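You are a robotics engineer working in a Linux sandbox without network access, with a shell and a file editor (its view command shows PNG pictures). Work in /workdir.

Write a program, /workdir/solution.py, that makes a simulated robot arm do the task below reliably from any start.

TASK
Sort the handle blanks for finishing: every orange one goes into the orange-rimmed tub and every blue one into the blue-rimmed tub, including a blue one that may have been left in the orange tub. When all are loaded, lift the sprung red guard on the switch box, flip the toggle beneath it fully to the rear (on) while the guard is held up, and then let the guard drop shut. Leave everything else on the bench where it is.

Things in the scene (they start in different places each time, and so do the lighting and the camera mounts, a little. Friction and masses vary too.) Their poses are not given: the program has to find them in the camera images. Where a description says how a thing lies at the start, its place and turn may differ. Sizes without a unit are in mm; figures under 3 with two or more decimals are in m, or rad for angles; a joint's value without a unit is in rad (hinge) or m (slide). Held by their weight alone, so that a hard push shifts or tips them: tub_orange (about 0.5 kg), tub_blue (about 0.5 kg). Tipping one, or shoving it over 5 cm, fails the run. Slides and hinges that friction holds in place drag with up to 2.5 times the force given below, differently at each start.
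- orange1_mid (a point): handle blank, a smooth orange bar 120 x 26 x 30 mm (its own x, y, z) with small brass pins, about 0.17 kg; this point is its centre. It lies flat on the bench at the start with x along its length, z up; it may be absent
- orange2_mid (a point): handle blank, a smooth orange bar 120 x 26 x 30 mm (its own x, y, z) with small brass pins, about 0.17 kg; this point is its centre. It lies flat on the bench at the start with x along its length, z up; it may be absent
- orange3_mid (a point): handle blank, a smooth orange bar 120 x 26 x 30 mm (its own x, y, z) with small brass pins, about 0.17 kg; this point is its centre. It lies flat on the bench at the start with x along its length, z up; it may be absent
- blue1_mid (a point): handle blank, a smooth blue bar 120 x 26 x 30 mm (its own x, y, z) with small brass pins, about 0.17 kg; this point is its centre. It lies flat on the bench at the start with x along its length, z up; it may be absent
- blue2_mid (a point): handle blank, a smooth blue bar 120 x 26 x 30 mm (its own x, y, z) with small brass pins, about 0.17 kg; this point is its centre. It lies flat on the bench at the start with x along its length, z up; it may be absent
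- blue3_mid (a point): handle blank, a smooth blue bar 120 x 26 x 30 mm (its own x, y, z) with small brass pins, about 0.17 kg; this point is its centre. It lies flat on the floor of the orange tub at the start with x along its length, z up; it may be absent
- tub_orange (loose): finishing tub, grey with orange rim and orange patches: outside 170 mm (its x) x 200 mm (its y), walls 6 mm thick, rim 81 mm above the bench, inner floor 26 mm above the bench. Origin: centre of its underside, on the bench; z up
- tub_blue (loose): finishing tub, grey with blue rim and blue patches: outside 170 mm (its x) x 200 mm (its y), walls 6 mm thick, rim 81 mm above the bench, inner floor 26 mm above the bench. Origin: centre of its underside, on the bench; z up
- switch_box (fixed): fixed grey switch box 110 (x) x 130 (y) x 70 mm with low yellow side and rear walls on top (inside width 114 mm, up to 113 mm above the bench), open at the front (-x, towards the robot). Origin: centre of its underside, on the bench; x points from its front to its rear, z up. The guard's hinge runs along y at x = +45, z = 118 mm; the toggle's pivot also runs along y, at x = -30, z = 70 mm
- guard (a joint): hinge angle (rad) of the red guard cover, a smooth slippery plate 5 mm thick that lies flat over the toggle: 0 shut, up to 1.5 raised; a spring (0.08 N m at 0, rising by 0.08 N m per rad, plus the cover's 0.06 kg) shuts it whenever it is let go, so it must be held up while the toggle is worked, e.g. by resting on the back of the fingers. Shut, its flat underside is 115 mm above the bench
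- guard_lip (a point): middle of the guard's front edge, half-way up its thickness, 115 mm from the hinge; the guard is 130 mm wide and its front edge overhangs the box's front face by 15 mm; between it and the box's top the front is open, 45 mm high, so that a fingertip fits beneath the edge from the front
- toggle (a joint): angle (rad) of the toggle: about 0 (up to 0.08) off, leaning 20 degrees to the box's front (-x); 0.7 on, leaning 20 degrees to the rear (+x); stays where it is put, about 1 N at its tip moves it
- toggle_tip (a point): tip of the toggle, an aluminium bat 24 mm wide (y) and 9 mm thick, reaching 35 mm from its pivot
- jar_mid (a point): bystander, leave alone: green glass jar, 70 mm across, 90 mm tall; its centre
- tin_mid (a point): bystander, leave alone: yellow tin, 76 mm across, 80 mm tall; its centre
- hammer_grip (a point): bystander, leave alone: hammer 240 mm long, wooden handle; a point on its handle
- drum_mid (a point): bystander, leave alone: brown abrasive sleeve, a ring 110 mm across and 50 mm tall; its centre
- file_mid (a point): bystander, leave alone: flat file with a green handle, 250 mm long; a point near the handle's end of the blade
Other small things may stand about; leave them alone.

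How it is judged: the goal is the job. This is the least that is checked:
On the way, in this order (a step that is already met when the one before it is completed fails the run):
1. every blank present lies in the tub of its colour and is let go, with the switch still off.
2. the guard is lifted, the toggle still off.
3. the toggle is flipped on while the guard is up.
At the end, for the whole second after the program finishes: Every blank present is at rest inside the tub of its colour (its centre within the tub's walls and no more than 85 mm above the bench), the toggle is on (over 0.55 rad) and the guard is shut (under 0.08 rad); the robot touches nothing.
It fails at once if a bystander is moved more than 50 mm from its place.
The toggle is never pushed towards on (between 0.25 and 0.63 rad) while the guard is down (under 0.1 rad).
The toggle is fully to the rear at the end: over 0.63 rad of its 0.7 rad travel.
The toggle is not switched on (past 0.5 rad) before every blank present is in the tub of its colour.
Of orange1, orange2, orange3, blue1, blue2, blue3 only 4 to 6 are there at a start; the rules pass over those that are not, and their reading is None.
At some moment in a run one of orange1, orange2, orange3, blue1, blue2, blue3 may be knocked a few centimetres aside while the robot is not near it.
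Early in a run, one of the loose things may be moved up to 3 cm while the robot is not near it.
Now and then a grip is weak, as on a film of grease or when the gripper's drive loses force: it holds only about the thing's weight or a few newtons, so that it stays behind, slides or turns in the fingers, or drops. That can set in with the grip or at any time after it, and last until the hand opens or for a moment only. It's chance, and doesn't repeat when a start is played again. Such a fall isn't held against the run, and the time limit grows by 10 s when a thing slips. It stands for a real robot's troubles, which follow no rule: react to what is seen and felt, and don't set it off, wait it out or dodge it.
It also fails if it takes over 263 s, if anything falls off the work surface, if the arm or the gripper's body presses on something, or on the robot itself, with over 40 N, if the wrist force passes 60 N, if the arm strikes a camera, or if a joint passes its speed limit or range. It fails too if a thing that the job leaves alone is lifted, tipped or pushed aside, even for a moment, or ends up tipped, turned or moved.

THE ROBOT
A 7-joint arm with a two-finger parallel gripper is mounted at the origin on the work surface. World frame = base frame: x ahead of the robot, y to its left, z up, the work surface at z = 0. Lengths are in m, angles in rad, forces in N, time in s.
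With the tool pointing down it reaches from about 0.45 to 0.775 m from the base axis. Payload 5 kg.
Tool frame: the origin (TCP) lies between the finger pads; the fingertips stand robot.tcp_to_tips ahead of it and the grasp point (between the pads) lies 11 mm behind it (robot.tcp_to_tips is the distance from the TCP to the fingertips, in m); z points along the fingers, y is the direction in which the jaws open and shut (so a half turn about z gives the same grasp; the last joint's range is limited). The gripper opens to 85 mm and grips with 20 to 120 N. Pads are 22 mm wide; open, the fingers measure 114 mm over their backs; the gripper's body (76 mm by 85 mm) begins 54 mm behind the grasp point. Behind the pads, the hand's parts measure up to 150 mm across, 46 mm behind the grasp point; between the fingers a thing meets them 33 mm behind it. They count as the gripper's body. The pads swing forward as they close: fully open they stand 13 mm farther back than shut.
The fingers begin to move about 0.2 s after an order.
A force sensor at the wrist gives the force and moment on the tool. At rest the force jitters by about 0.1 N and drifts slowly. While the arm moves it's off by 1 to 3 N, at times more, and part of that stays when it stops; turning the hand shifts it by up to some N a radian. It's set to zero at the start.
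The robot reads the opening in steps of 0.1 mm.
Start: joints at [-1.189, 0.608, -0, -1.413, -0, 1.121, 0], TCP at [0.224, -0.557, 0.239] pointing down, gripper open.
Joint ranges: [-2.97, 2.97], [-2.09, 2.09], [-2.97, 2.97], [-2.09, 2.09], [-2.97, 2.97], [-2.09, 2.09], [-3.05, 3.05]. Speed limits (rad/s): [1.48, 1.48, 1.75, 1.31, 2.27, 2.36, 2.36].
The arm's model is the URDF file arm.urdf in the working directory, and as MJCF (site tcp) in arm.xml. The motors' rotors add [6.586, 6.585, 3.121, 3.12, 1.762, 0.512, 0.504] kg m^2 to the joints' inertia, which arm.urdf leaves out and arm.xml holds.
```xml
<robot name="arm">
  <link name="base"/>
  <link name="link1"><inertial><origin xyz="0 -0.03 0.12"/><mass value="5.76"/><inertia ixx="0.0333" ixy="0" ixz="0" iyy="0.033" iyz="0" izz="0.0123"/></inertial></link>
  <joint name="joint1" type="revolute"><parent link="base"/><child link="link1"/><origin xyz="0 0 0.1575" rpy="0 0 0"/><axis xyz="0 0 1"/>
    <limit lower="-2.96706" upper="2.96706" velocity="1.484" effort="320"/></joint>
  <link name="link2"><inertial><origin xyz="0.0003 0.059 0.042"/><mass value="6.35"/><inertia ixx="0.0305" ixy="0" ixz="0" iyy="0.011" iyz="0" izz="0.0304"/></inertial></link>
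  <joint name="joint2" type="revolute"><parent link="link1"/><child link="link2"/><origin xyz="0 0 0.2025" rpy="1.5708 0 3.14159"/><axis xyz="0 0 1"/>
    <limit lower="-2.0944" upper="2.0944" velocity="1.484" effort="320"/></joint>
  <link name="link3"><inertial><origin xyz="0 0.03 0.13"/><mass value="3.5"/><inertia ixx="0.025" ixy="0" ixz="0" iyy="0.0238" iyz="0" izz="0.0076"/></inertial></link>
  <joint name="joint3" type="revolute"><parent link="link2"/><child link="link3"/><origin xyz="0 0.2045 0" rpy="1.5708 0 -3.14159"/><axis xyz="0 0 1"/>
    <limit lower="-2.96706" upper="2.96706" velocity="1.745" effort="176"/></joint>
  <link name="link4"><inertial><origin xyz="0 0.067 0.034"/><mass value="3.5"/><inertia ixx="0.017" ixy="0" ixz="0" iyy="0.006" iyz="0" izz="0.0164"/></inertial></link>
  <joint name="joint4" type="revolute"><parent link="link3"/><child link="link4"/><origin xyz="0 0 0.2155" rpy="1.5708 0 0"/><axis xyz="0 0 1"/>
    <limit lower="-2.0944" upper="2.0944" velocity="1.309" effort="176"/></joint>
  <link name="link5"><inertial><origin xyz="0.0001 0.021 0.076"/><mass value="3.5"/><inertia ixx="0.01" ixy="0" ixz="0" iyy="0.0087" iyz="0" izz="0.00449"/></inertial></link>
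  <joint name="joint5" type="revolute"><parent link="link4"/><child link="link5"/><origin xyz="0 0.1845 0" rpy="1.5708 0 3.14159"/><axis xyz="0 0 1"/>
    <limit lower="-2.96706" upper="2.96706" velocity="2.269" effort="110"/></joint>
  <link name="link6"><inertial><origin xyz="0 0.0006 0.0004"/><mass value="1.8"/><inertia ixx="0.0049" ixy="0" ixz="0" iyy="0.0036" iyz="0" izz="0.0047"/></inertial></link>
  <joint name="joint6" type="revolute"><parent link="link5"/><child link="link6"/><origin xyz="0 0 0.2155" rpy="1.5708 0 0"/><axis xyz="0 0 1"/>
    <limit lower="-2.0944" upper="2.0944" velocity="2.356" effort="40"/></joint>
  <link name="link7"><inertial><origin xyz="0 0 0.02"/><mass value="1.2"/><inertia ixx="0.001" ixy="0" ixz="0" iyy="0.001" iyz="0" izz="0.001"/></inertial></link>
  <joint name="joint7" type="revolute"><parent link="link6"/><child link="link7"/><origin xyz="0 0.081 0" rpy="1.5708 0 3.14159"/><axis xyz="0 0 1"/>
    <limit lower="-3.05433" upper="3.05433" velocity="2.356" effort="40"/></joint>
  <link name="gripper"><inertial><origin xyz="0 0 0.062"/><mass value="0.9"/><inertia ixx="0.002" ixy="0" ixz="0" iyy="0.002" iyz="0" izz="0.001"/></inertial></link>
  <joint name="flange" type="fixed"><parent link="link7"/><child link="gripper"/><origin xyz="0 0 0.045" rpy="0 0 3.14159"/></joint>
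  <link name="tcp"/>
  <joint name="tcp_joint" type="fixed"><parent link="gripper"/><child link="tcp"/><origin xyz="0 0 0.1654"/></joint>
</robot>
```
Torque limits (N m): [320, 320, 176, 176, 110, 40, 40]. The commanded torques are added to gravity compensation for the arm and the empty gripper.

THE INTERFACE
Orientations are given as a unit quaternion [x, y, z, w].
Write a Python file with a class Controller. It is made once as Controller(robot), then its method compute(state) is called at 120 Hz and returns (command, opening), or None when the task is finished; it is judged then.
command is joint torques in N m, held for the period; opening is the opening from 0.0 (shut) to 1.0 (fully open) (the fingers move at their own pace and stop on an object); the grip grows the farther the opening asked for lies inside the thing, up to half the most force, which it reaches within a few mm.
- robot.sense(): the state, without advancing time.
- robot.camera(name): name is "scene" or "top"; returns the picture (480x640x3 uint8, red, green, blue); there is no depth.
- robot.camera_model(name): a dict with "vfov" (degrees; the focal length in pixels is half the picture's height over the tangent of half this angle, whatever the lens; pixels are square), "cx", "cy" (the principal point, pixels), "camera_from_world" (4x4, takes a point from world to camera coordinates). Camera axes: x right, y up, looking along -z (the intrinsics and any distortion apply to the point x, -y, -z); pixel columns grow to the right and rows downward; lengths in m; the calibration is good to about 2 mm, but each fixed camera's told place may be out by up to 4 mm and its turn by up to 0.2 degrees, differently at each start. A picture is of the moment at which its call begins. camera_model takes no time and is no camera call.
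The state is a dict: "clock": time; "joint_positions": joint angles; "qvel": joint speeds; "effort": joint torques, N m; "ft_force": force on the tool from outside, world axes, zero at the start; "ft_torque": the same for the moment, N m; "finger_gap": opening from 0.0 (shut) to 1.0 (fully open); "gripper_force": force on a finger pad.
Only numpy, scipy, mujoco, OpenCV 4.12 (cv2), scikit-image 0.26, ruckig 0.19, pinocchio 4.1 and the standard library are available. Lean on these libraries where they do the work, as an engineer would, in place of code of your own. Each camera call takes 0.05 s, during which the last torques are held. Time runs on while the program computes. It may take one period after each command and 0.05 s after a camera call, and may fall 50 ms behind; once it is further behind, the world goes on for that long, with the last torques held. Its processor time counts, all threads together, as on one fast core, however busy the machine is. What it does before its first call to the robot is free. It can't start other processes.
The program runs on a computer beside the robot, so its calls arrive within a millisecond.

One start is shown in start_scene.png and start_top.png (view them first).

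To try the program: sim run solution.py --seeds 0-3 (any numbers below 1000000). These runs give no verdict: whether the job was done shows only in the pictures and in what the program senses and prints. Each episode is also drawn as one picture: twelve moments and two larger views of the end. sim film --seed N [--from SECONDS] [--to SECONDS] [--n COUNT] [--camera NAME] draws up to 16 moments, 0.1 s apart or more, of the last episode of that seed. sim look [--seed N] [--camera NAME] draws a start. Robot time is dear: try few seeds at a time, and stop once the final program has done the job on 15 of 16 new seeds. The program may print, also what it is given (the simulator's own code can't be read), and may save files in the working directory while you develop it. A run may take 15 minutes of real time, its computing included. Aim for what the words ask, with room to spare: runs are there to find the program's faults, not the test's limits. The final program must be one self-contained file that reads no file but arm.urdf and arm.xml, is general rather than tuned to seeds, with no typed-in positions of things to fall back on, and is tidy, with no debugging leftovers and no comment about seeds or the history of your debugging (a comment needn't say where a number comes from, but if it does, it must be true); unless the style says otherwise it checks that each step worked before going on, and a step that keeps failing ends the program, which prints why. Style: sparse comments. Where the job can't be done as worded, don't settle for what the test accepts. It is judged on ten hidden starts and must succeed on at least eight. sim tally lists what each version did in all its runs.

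```bash
cd /workdir; ls -la; cat arm.xml; sim --help; nproc
```

View /workdir/start_scene.png

View /workdir/start_top.png

```text
total 800
drwxr-xr-x  3 agent agent   4096 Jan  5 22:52 .
drwxr-xr-x 23 root  root    4096 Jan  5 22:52 ..
-rw-r--r--  1 agent agent   3293 Jan  1  1970 arm.urdf
-rw-r--r--  1 agent agent   2247 Jan  1  1970 arm.xml
drwxr-xr-x  2 agent agent   4096 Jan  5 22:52 pics
-rw-r--r--  1 agent agent 410562 Jan  1  1970 start_scene.png
-rw-r--r--  1 agent agent 383902 Jan  1  1970 start_top.png
<mujoco model="arm">
  <compiler angle="radian" eulerseq="XYZ"/>
  <worldbody>
    <body name="link1" pos="0 0 0.1575" euler="0 0 0">
      <joint name="joint1" axis="0 0 1" range="-2.96706 2.96706" armature="6.59"/>
      <inertial pos="0 -0.03 0.12" mass="5.76" fullinertia="0.0333 0.033 0.0123 0 0 0"/>
      <body name="link2" pos="0 0 0.2025" euler="1.5708 0 3.14159">
        <joint name="joint2" axis="0 0 1" range="-2.0944 2.0944" armature="6.58"/>
        <inertial pos="0.0003 0.059 0.042" mass="6.35" fullinertia="0.0305 0.011 0.0304 0 0 0"/>
        <body name="link3" pos="0 0.2045 0" euler="1.5708 0 -3.14159">
          <joint name="joint3" axis="0 0 1" range="-2.96706 2.96706" armature="3.12"/>
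          <inertial pos="0 0.03 0.13" mass="3.5" fullinertia="0.025 0.0238 0.0076 0 0 0"/>
          <body name="link4" pos="0 0 0.2155" euler="1.5708 0 0">
            <joint name="joint4" axis="0 0 1" range="-2.0944 2.0944" armature="3.12"/>
            <inertial pos="0 0.067 0.034" mass="3.5" fullinertia="0.017 0.006 0.0164 0 0 0"/>
            <body name="link5" pos="0 0.1845 0" euler="1.5708 0 3.14159">
              <joint name="joint5" axis="0 0 1" range="-2.96706 2.96706" armature="1.76"/>
              <inertial pos="0.0001 0.021 0.076" mass="3.5" fullinertia="0.01 0.0087 0.00449 0 0 0"/>
              <body name="link6" pos="0 0 0.2155" euler="1.5708 0 0">
                <joint name="joint6" axis="0 0 1" range="-2.0944 2.0944" armature="0.512"/>
                <inertial pos="0 0.0006 0.0004" mass="1.8" fullinertia="0.0049 0.0036 0.0047 0 0 0"/>
                <body name="link7" pos="0 0.081 0" euler="1.5708 0 3.14159">
                  <joint name="joint7" axis="0 0 1" range="-3.05433 3.05433" armature="0.504"/>
                  <inertial pos="0 0 0.02" mass="1.2" fullinertia="0.001 0.001 0.001 0 0 0"/>
                  <body name="gripper" pos="0 0 0.045" euler="0 0 3.14159">
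                    <inertial pos="0 0 0.062" mass="0.9" diaginertia="0.002 0.002 0.001"/>
                    <site name="tcp" pos="0 0 0.1654"/>
                  </body>
                </body>
              </body>
            </body>
          </body>
        </body>
      </body>
    </body>
  </worldbody>
</mujoco>usage: sim [-h] {run,look,film,tally} ...

positional arguments:
  {run,look,film,tally}

options:
  -h, --help            show this help message and exit
4
```

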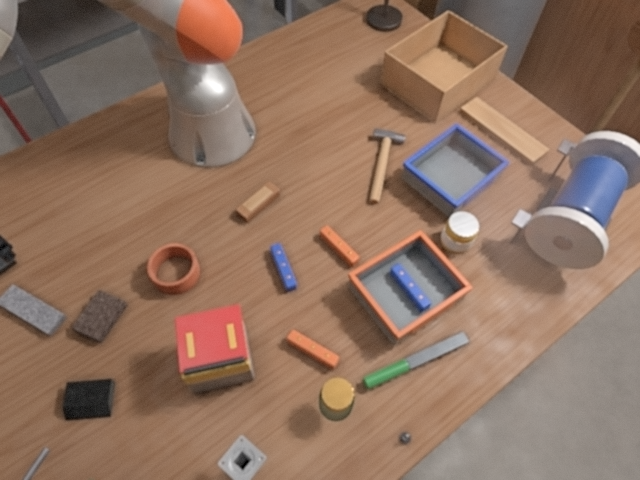

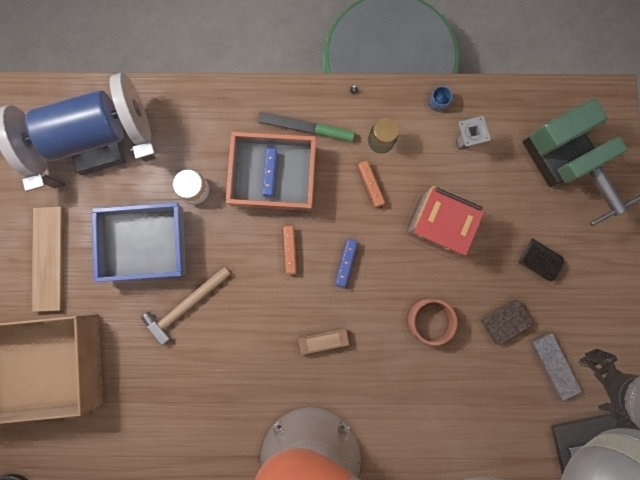

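```bash
cd /workdir; for c in run look film tally; do sim $c --help; done; ls pics; sim tally; python -c "import matplotlib; print('mpl')"; python --version
```

```text
usage: sim run [-h] [--seeds SEEDS] [--film] program

positional arguments:
  program

options:
  -h, --help     show this help message and exit
  --seeds SEEDS
  --film
usage: sim look [-h] [--seed SEED] [--camera CAMERA]

options:
  -h, --help       show this help message and exit
  --seed SEED
  --camera CAMERA
usage: sim film [-h] [--seed SEED] [--from START] [--to STOP] [--n N]
                [--camera CAMERA]

options:
  -h, --help       show this help message and exit
  --seed SEED
  --from START
  --to STOP
  --n N
  --camera CAMERA
usage: sim tally [-h] [program]

positional arguments:
  program

options:
  -h, --help  show this help message and exit
no runs yet
Python 3.13.15
Traceback (most recent call last):
  File "<string>", line 1, in <module>
    import matplotlib; print('mpl')
    ^^^^^^^^^^^^^^^^^
ModuleNotFoundError: No module named 'matplotlib'
```

```bash
cd /workdir; mkdir -p data; cat > grab.py <<'E'
import numpy as np, pickle, os, time
class Controller:
    def __init__(s, robot):
        s.r=robot
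        d={n:(robot.camera(n),robot.camera_model(n)) for n in ('top','scene')}
        d['top2']=robot.camera('top')
        print(robot.tcp_to_tips, robot.sense(), d['top'][1], d['scene'][1], [a for a in dir(robot) if a[0]!='_'])
        pickle.dump(d,open('data/g%d.pkl'%time.time_ns(),'wb'))
    def compute(s,st): return None
E
time sim run grab.py --seeds 0-7; ls data pics; sim tally
```

```text
seed 0: ran (1.45 s)
  peaks (forces smoothed over 0.04 s; joint_speed as a share of its limit): {'wrist_N': 0.39, 'joint_speed': 0.01}
  printed:
    0.008 {'clock': 0.15, 'joint_positions': array([-1.18900616e+00,  6.08361199e-01,  4.72612932e-06, -1.41362116e+00,
            2.29226884e-05,  1.12059421e+00, -5.86248002e-06]), 'qvel': array([ 0.00084152,  0.00109477, -0.00113679,  0.00077629,  0.00242612,
            0.00049053,  0.00010145]), 'effort': array([-3.30150725e-03, -5.82069909e+01, -4.93278259e-01,  2.38909060e+01,
           -6.50358466e-01,  6.24741157e-03, -1.15618857e-02]), 'ft_force': array([-0.00348212,  0.06444793, -0.00720194]), 'ft_torque': array([ 0.00504124, -0.01151459, -0.00342071]), 'gripper_force': 0.0, 'finger_gap': 0.999344262295082} {'vfov': 51.59520307630578, 'cx': 309.6987410713767, 'cy': 240.5073004929688, 'camera_from_world': array([[ 1.24814168e-02, -9.99922086e-01, -1.89531064e-04,
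            -2.02775966e-02],
           [ 9.93891247e-01,  1.23853506e-02,  1.09666732e-01,
            -5.06155032e-01],
           [-1.09655840e-01, -1.55716945e-03,  9.93968396e-01,
            -1.19418063e+00],
           [ 0.00000000e+00,  0.00000000e+00,  0.00000000e+00,
             1.00000000e+00]])} {'vfov': 50.64427163547373, 'cx': 316.7128987874383, 'cy': 237.84398669809946, 'camera_from_world': array([[ 0.58228987,  0.81297218,  0.00383895, -0.27224152],
           [-0.69494687,  0.49529291,  0.5212809 ,  0.30534366],
           [ 0.42188547, -0.30620446,  0.85337652, -1.43576905],
           [ 0.        ,  0.        ,  0.        ,  1.        ]])} ['IKError', 'camera', 'camera_model', 'sense', 'tcp_to_tips']
seed 1: ran (1.45 s)
  peaks (forces smoothed over 0.04 s; joint_speed as a share of its limit): {'wrist_N': 0.39, 'joint_speed': 0.01}
  printed:
    0.008 {'clock': 0.15, 'joint_positions': array([-1.18899386e+00,  6.08356217e-01, -5.85953183e-06, -1.41356529e+00,
            1.70081185e-05,  1.12059316e+00, -1.96681902e-05]), 'qvel': array([-0.00143388,  0.00049494, -0.00136319, -0.00206097, -0.00100023,
           -0.00085058,  0.00046668]), 'effort': array([-1.95969045e-02, -5.82065984e+01, -4.86920512e-01,  2.38981093e+01,
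           -6.44286997e-01,  1.15091941e-02, -2.22507648e-03]), 'ft_force': array([0.02420091, 0.02816791, 0.02975362]), 'ft_torque': array([-0.00042497, -0.00574119, -0.00978751]), 'gripper_force': 0.0, 'finger_gap': 0.999344262295082} {'vfov': 51.59520307630578, 'cx': 309.6987410713767, 'cy': 240.5073004929688, 'camera_from_world': array([[ 0.01418144, -0.99953541,  0.02697856, -0.03432881],
           [ 0.99347183,  0.01713954,  0.1127828 , -0.51009401],
           [-0.11319281,  0.02520302,  0.99325334, -1.17543231],
           [ 0.        ,  0.        ,  0.        ,  1.        ]])} {'vfov': 50.64427163547373, 'cx': 316.7128987874383, 'cy': 237.84398669809946, 'camera_from_world': array([[ 0.60783221,  0.79401197, -0.00921891, -0.29608381],
           [-0.69049158,  0.53424712,  0.48764884,  0.32781713],
           [ 0.3921242 , -0.2900431 ,  0.87299119, -1.41131961],
           [ 0.        ,  0.        ,  0.        ,  1.        ]])} ['IKError', 'camera', 'camera_model', 'sense', 'tcp_to_tips']
seed 2: ran (1.45 s)
  peaks (forces smoothed over 0.04 s; joint_speed as a share of its limit): {'wrist_N': 0.39, 'joint_speed': 0.01}
  printed:
    0.008 {'clock': 0.15, 'joint_positions': array([-1.18897086e+00,  6.08368141e-01,  2.25860365e-05, -1.41362142e+00,
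           -1.42720522e-05,  1.12054915e+00, -9.70010830e-06]), 'qvel': array([ 0.00128869, -0.00080796,  0.00154772, -0.0007395 , -0.0006194 ,
            0.00172224,  0.00228853]), 'effort': array([-4.20244167e-03, -5.82184874e+01, -4.93059177e-01,  2.38895462e+01,
           -6.28864660e-01,  4.22119899e-03,  1.36526033e-05]), 'ft_force': array([-0.03815176,  0.00846266,  0.03569711]), 'ft_torque': array([ 0.01070374, -0.0066682 , -0.01309123]), 'gripper_force': 0.0, 'finger_gap': 0.999344262295082} {'vfov': 51.59520307630578, 'cx': 309.6987410713767, 'cy': 240.5073004929688, 'camera_from_world': array([[ 2.66387148e-03, -9.99539706e-01, -3.02205194e-02,
             1.23959051e-02],
           [ 9.94395582e-01, -5.46281384e-04,  1.05721941e-01,
            -4.97709997e-01],
           [-1.05689787e-01, -3.03327806e-02,  9.93936412e-01,
            -1.17912591e+00],
           [ 0.00000000e+00,  0.00000000e+00,  0.00000000e+00,
             1.00000000e+00]])} {'vfov': 50.64427163547373, 'cx': 316.7128987874383, 'cy': 237.84398669809946, 'camera_from_world': array([[ 0.60107505,  0.79914861,  0.00838364, -0.30406193],
           [-0.6909073 ,  0.51433222,  0.50804475,  0.29312462],
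           [ 0.40169128, -0.31116534,  0.86128987, -1.40487791],
           [ 0.        ,  0.        ,  0.        ,  1.        ]])} ['IKError', 'camera', 'camera_model', 'sense', 'tcp_to_tips']
seed 3: ran (1.45 s)
  peaks (forces smoothed over 0.04 s; joint_speed as a share of its limit): {'wrist_N': 0.39, 'joint_speed': 0.01}
  printed:
    0.008 {'clock': 0.15, 'joint_positions': array([-1.18901341e+00,  6.08377868e-01,  1.57464437e-05, -1.41359922e+00,
            4.65013176e-05,  1.12059241e+00, -2.46776777e-05]), 'qvel': array([ 8.37718100e-04,  1.06721826e-03,  5.88413951e-04, -9.14031836e-05,
            4.86553306e-04,  1.24856896e-03, -1.41919442e-03]), 'effort': array([ 1.01237158e-02, -5.82014393e+01, -4.75655305e-01,  2.38930664e+01,
           -6.34028336e-01, -3.72597594e-03, -8.47477276e-03]), 'ft_force': array([-0.00361443, -0.01779043, -0.00738257]), 'ft_torque': array([-0.0073805 , -0.01828663,  0.01049825]), 'gripper_force': 0.0, 'finger_gap': 0.999344262295082} {'vfov': 51.59520307630578, 'cx': 309.6987410713767, 'cy': 240.5073004929688, 'camera_from_world': array([[ 0.01392078, -0.99986652, -0.00855353, -0.02339262],
           [ 0.99754213,  0.01329989,  0.06879544, -0.4850378 ],
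           [-0.06867249, -0.00949019,  0.99759412, -1.22711709],
           [ 0.        ,  0.        ,  0.        ,  1.        ]])} {'vfov': 50.64427163547373, 'cx': 316.7128987874383, 'cy': 237.84398669809946, 'camera_from_world': array([[ 0.57907094,  0.81527246, -0.00276653, -0.27541903],
           [-0.70179386,  0.50019074,  0.50724216,  0.31125412],
           [ 0.41492435, -0.29178766,  0.86179913, -1.41765034],
           [ 0.        ,  0.        ,  0.        ,  1.        ]])} ['IKError', 'camera', 'camera_model', 'sense', 'tcp_to_tips']
seed 4: ran (1.45 s)
  peaks (forces smoothed over 0.04 s; joint_speed as a share of its limit): {'wrist_N': 0.39, 'joint_speed': 0.01}
  printed:
    0.008 {'clock': 0.15, 'joint_positions': array([-1.18898431e+00,  6.08369273e-01, -1.58597569e-05, -1.41360136e+00,
            2.53054241e-05,  1.12057109e+00,  1.80950542e-05]), 'qvel': array([-1.56761165e-03,  8.73511794e-04, -6.00758678e-04, -7.48602582e-04,
            1.99707785e-05, -2.21339536e-03,  7.16027556e-04]), 'effort': array([-9.51843958e-03, -5.81962399e+01, -4.99179472e-01,  2.38799682e+01,
           -6.43365620e-01,  2.18156340e-03,  2.01729498e-03]), 'ft_force': array([ 0.04237021, -0.01610788,  0.10959573]), 'ft_torque': array([-0.01078076,  0.00609339, -0.00631589]), 'gripper_force': 0.0, 'finger_gap': 0.999344262295082} {'vfov': 51.59520307630578, 'cx': 309.6987410713767, 'cy': 240.5073004929688, 'camera_from_world': array([[-2.69094611e-02, -9.99635623e-01, -2.12204837e-03,
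            -1.04396512e-02],
           [ 9.93809429e-01, -2.69814052e-02,  1.07772085e-01,
            -5.22167872e-01],
           [-1.07790071e-01,  7.91177062e-04,  9.94173362e-01,
            -1.20066372e+00],
           [ 0.00000000e+00,  0.00000000e+00,  0.00000000e+00,
             1.00000000e+00]])} {'vfov': 50.64427163547373, 'cx': 316.7128987874383, 'cy': 237.84398669809946, 'camera_from_world': array([[ 0.53350738,  0.84573663,  0.00997145, -0.2391964 ],
           [-0.71272423,  0.4431902 ,  0.54369718,  0.28901302],
           [ 0.45540537, -0.29717335,  0.83922223, -1.44431537],
           [ 0.        ,  0.        ,  0.        ,  1.        ]])} ['IKError', 'camera', 'camera_model', 'sense', 'tcp_to_tips']
seed 5: ran (1.45 s)
  peaks (forces smoothed over 0.04 s; joint_speed as a share of its limit): {'wrist_N': 0.39, 'joint_speed': 0.01}
  printed:
    0.008 {'clock': 0.15, 'joint_positions': array([-1.18899311e+00,  6.08354115e-01,  1.21801010e-05, -1.41359130e+00,
            6.54008529e-06,  1.12058754e+00,  7.04236205e-07]), 'qvel': array([ 0.00136933,  0.00248328, -0.00176421, -0.00087693,  0.00018327,
           -0.00137492, -0.00098843]), 'effort': array([ 3.63419100e-03, -5.82085372e+01, -4.99200781e-01,  2.38886815e+01,
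           -6.45218524e-01,  7.97181687e-03,  1.14768152e-02]), 'ft_force': array([-0.04311948, -0.07164208,  0.07522227]), 'ft_torque': array([ 0.01417399, -0.00962931,  0.00195442]), 'gripper_force': 0.0, 'finger_gap': 0.999344262295082} {'vfov': 51.59520307630578, 'cx': 309.6987410713767, 'cy': 240.5073004929688, 'camera_from_world': array([[-0.00553741, -0.99996815,  0.00574722, -0.02066563],
           [ 0.99504999, -0.00493973,  0.09925277, -0.50005176],
           [-0.09922122,  0.00626837,  0.99504566, -1.21365288],
           [ 0.        ,  0.        ,  0.        ,  1.        ]])} {'vfov': 50.64427163547373, 'cx': 316.7128987874383, 'cy': 237.84398669809946, 'camera_from_world': array([[ 5.73120749e-01,  8.19469693e-01, -1.42459994e-03,
            -2.76750677e-01],
           [-7.00472278e-01,  4.90797068e-01,  5.18128194e-01,
             3.12860716e-01],
           [ 4.25289542e-01, -2.95952126e-01,  8.55301786e-01,
            -1.43412502e+00],
           [ 0.00000000e+00,  0.00000000e+00,  0.00000000e+00,
             1.00000000e+00]])} ['IKError', 'camera', 'camera_model', 'sense', 'tcp_to_tips']
seed 6: ran (1.45 s)
  peaks (forces smoothed over 0.04 s; joint_speed as a share of its limit): {'wrist_N': 0.39, 'joint_speed': 0.01}
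  printed:
    0.008 {'clock': 0.15, 'joint_positions': array([-1.18901433e+00,  6.08340828e-01,  4.00349648e-05, -1.41360265e+00,
            5.82665615e-05,  1.12058579e+00, -8.78499739e-06]), 'qvel': array([-1.86009855e-03,  7.22024640e-04, -6.85865262e-06, -9.75908925e-04,
           -7.69552050e-04,  5.58461909e-03,  1.55786636e-03]), 'effort': array([-9.54918345e-03, -5.82104705e+01, -4.73582884e-01,  2.38862762e+01,
           -6.45744058e-01,  5.12494654e-04,  8.89883719e-03]), 'ft_force': array([ 0.02431213,  0.01111582, -0.02111315]), 'ft_torque': array([0.01855695, 0.00971217, 0.01317296]), 'gripper_force': 0.0, 'finger_gap': 0.999344262295082} {'vfov': 51.59520307630578, 'cx': 309.6987410713767, 'cy': 240.5073004929688, 'camera_from_world': array([[ 0.01762946, -0.99977033,  0.01218522, -0.0332574 ],
           [ 0.99175522,  0.01903266,  0.12672549, -0.52140818],
           [-0.1269283 ,  0.00985066,  0.99186298, -1.16600897],
           [ 0.        ,  0.        ,  0.        ,  1.        ]])} {'vfov': 50.64427163547373, 'cx': 316.7128987874383, 'cy': 237.84398669809946, 'camera_from_world': array([[ 0.54523768,  0.83823641,  0.0086943 , -0.2548419 ],
           [-0.72029621,  0.46316654,  0.51638177,  0.3097142 ],
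           [ 0.42882309, -0.28781327,  0.85631436, -1.43649114],
           [ 0.        ,  0.        ,  0.        ,  1.        ]])} ['IKError', 'camera', 'camera_model', 'sense', 'tcp_to_tips']
seed 7: ran (1.45 s)
  peaks (forces smoothed over 0.04 s; joint_speed as a share of its limit): {'wrist_N': 0.39, 'joint_speed': 0.01}
  printed:
    0.008 {'clock': 0.15, 'joint_positions': array([-1.18901476e+00,  6.08327697e-01, -1.68348012e-05, -1.41357912e+00,
            3.38002137e-05,  1.12057649e+00,  1.44687412e-06]), 'qvel': array([ 0.00125792,  0.00105831, -0.00101248, -0.00117897,  0.00037059,
           -0.00020352, -0.00077802]), 'effort': array([-1.71002803e-02, -5.82053477e+01, -4.97022773e-01,  2.38928272e+01,
           -6.35446026e-01,  1.40912032e-02,  5.53048539e-03]), 'ft_force': array([-0.01499762, -0.01883436, -0.05737813]), 'ft_torque': array([ 0.00539536, -0.01483843,  0.00063625]), 'gripper_force': 0.0, 'finger_gap': 0.999344262295082} {'vfov': 51.59520307630578, 'cx': 309.6987410713767, 'cy': 240.5073004929688, 'camera_from_world': array([[ 0.02788181, -0.99951753, -0.01368589, -0.00860955],
           [ 0.99178034,  0.02595041,  0.12529297, -0.51213325],
           [-0.12487737, -0.01706679,  0.99202539, -1.17866023],
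           [ 0.        ,  0.        ,  0.        ,  1.        ]])} {'vfov': 50.64427163547373, 'cx': 316.7128987874383, 'cy': 237.84398669809946, 'camera_from_world': array([[ 0.63014156,  0.77632888, -0.01533246, -0.30093566],
           [-0.66425276,  0.5491855 ,  0.50711295,  0.30075436],
           [ 0.4021068 , -0.30936832,  0.86174322, -1.39469508],
           [ 0.        ,  0.        ,  0.        ,  1.        ]])} ['IKError', 'camera', 'camera_model', 'sense', 'tcp_to_tips']
8 run
data:
g1799213880749608693.pkl
g1799213880761368913.pkl
g1799213880905393154.pkl
g1799213881506192628.pkl
g1799213884009195169.pkl
g1799213884135130432.pkl
g1799213884219307027.pkl
g1799213884904349606.pkl

pics:
version 1, grab.py: 8 runs, on seeds 0-7; peak wrist force 0 N, highest fall 0 mm, largest shift of a thing to be left alone 2 mm
The program as it stands hasn't run.

real	0m7.708s
user	0m0.026s
sys	0m0.000s
```

```bash
cd /workdir; cat > mont.py <<'E'
import pickle,glob,cv2,numpy as np
D=[pickle.load(open(f,'rb')) for f in sorted(glob.glob('data/g*.pkl'))]
for c in ('top','scene'):
    ims=[d[c][0][:,:,::-1] for d in D]+[np.zeros((480,640,3),np.uint8)]
    cv2.imwrite(f'pics/m_{c}.png',np.vstack([np.hstack(ims[i*3:i*3+3]) for i in range(3)]))
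print(np.std(D[0]['top'][0].astype(float)-D[0]['top2']))
E
python mont.py; sim look --seed 8; sim look --seed 8 --camera foo
```

View /workdir/pics/m_top.png

View /workdir/pics/m_scene.png

```text
2.293058535148471
picture: /workdir/pics/look_1.png
refused: cameras: scene, top
```

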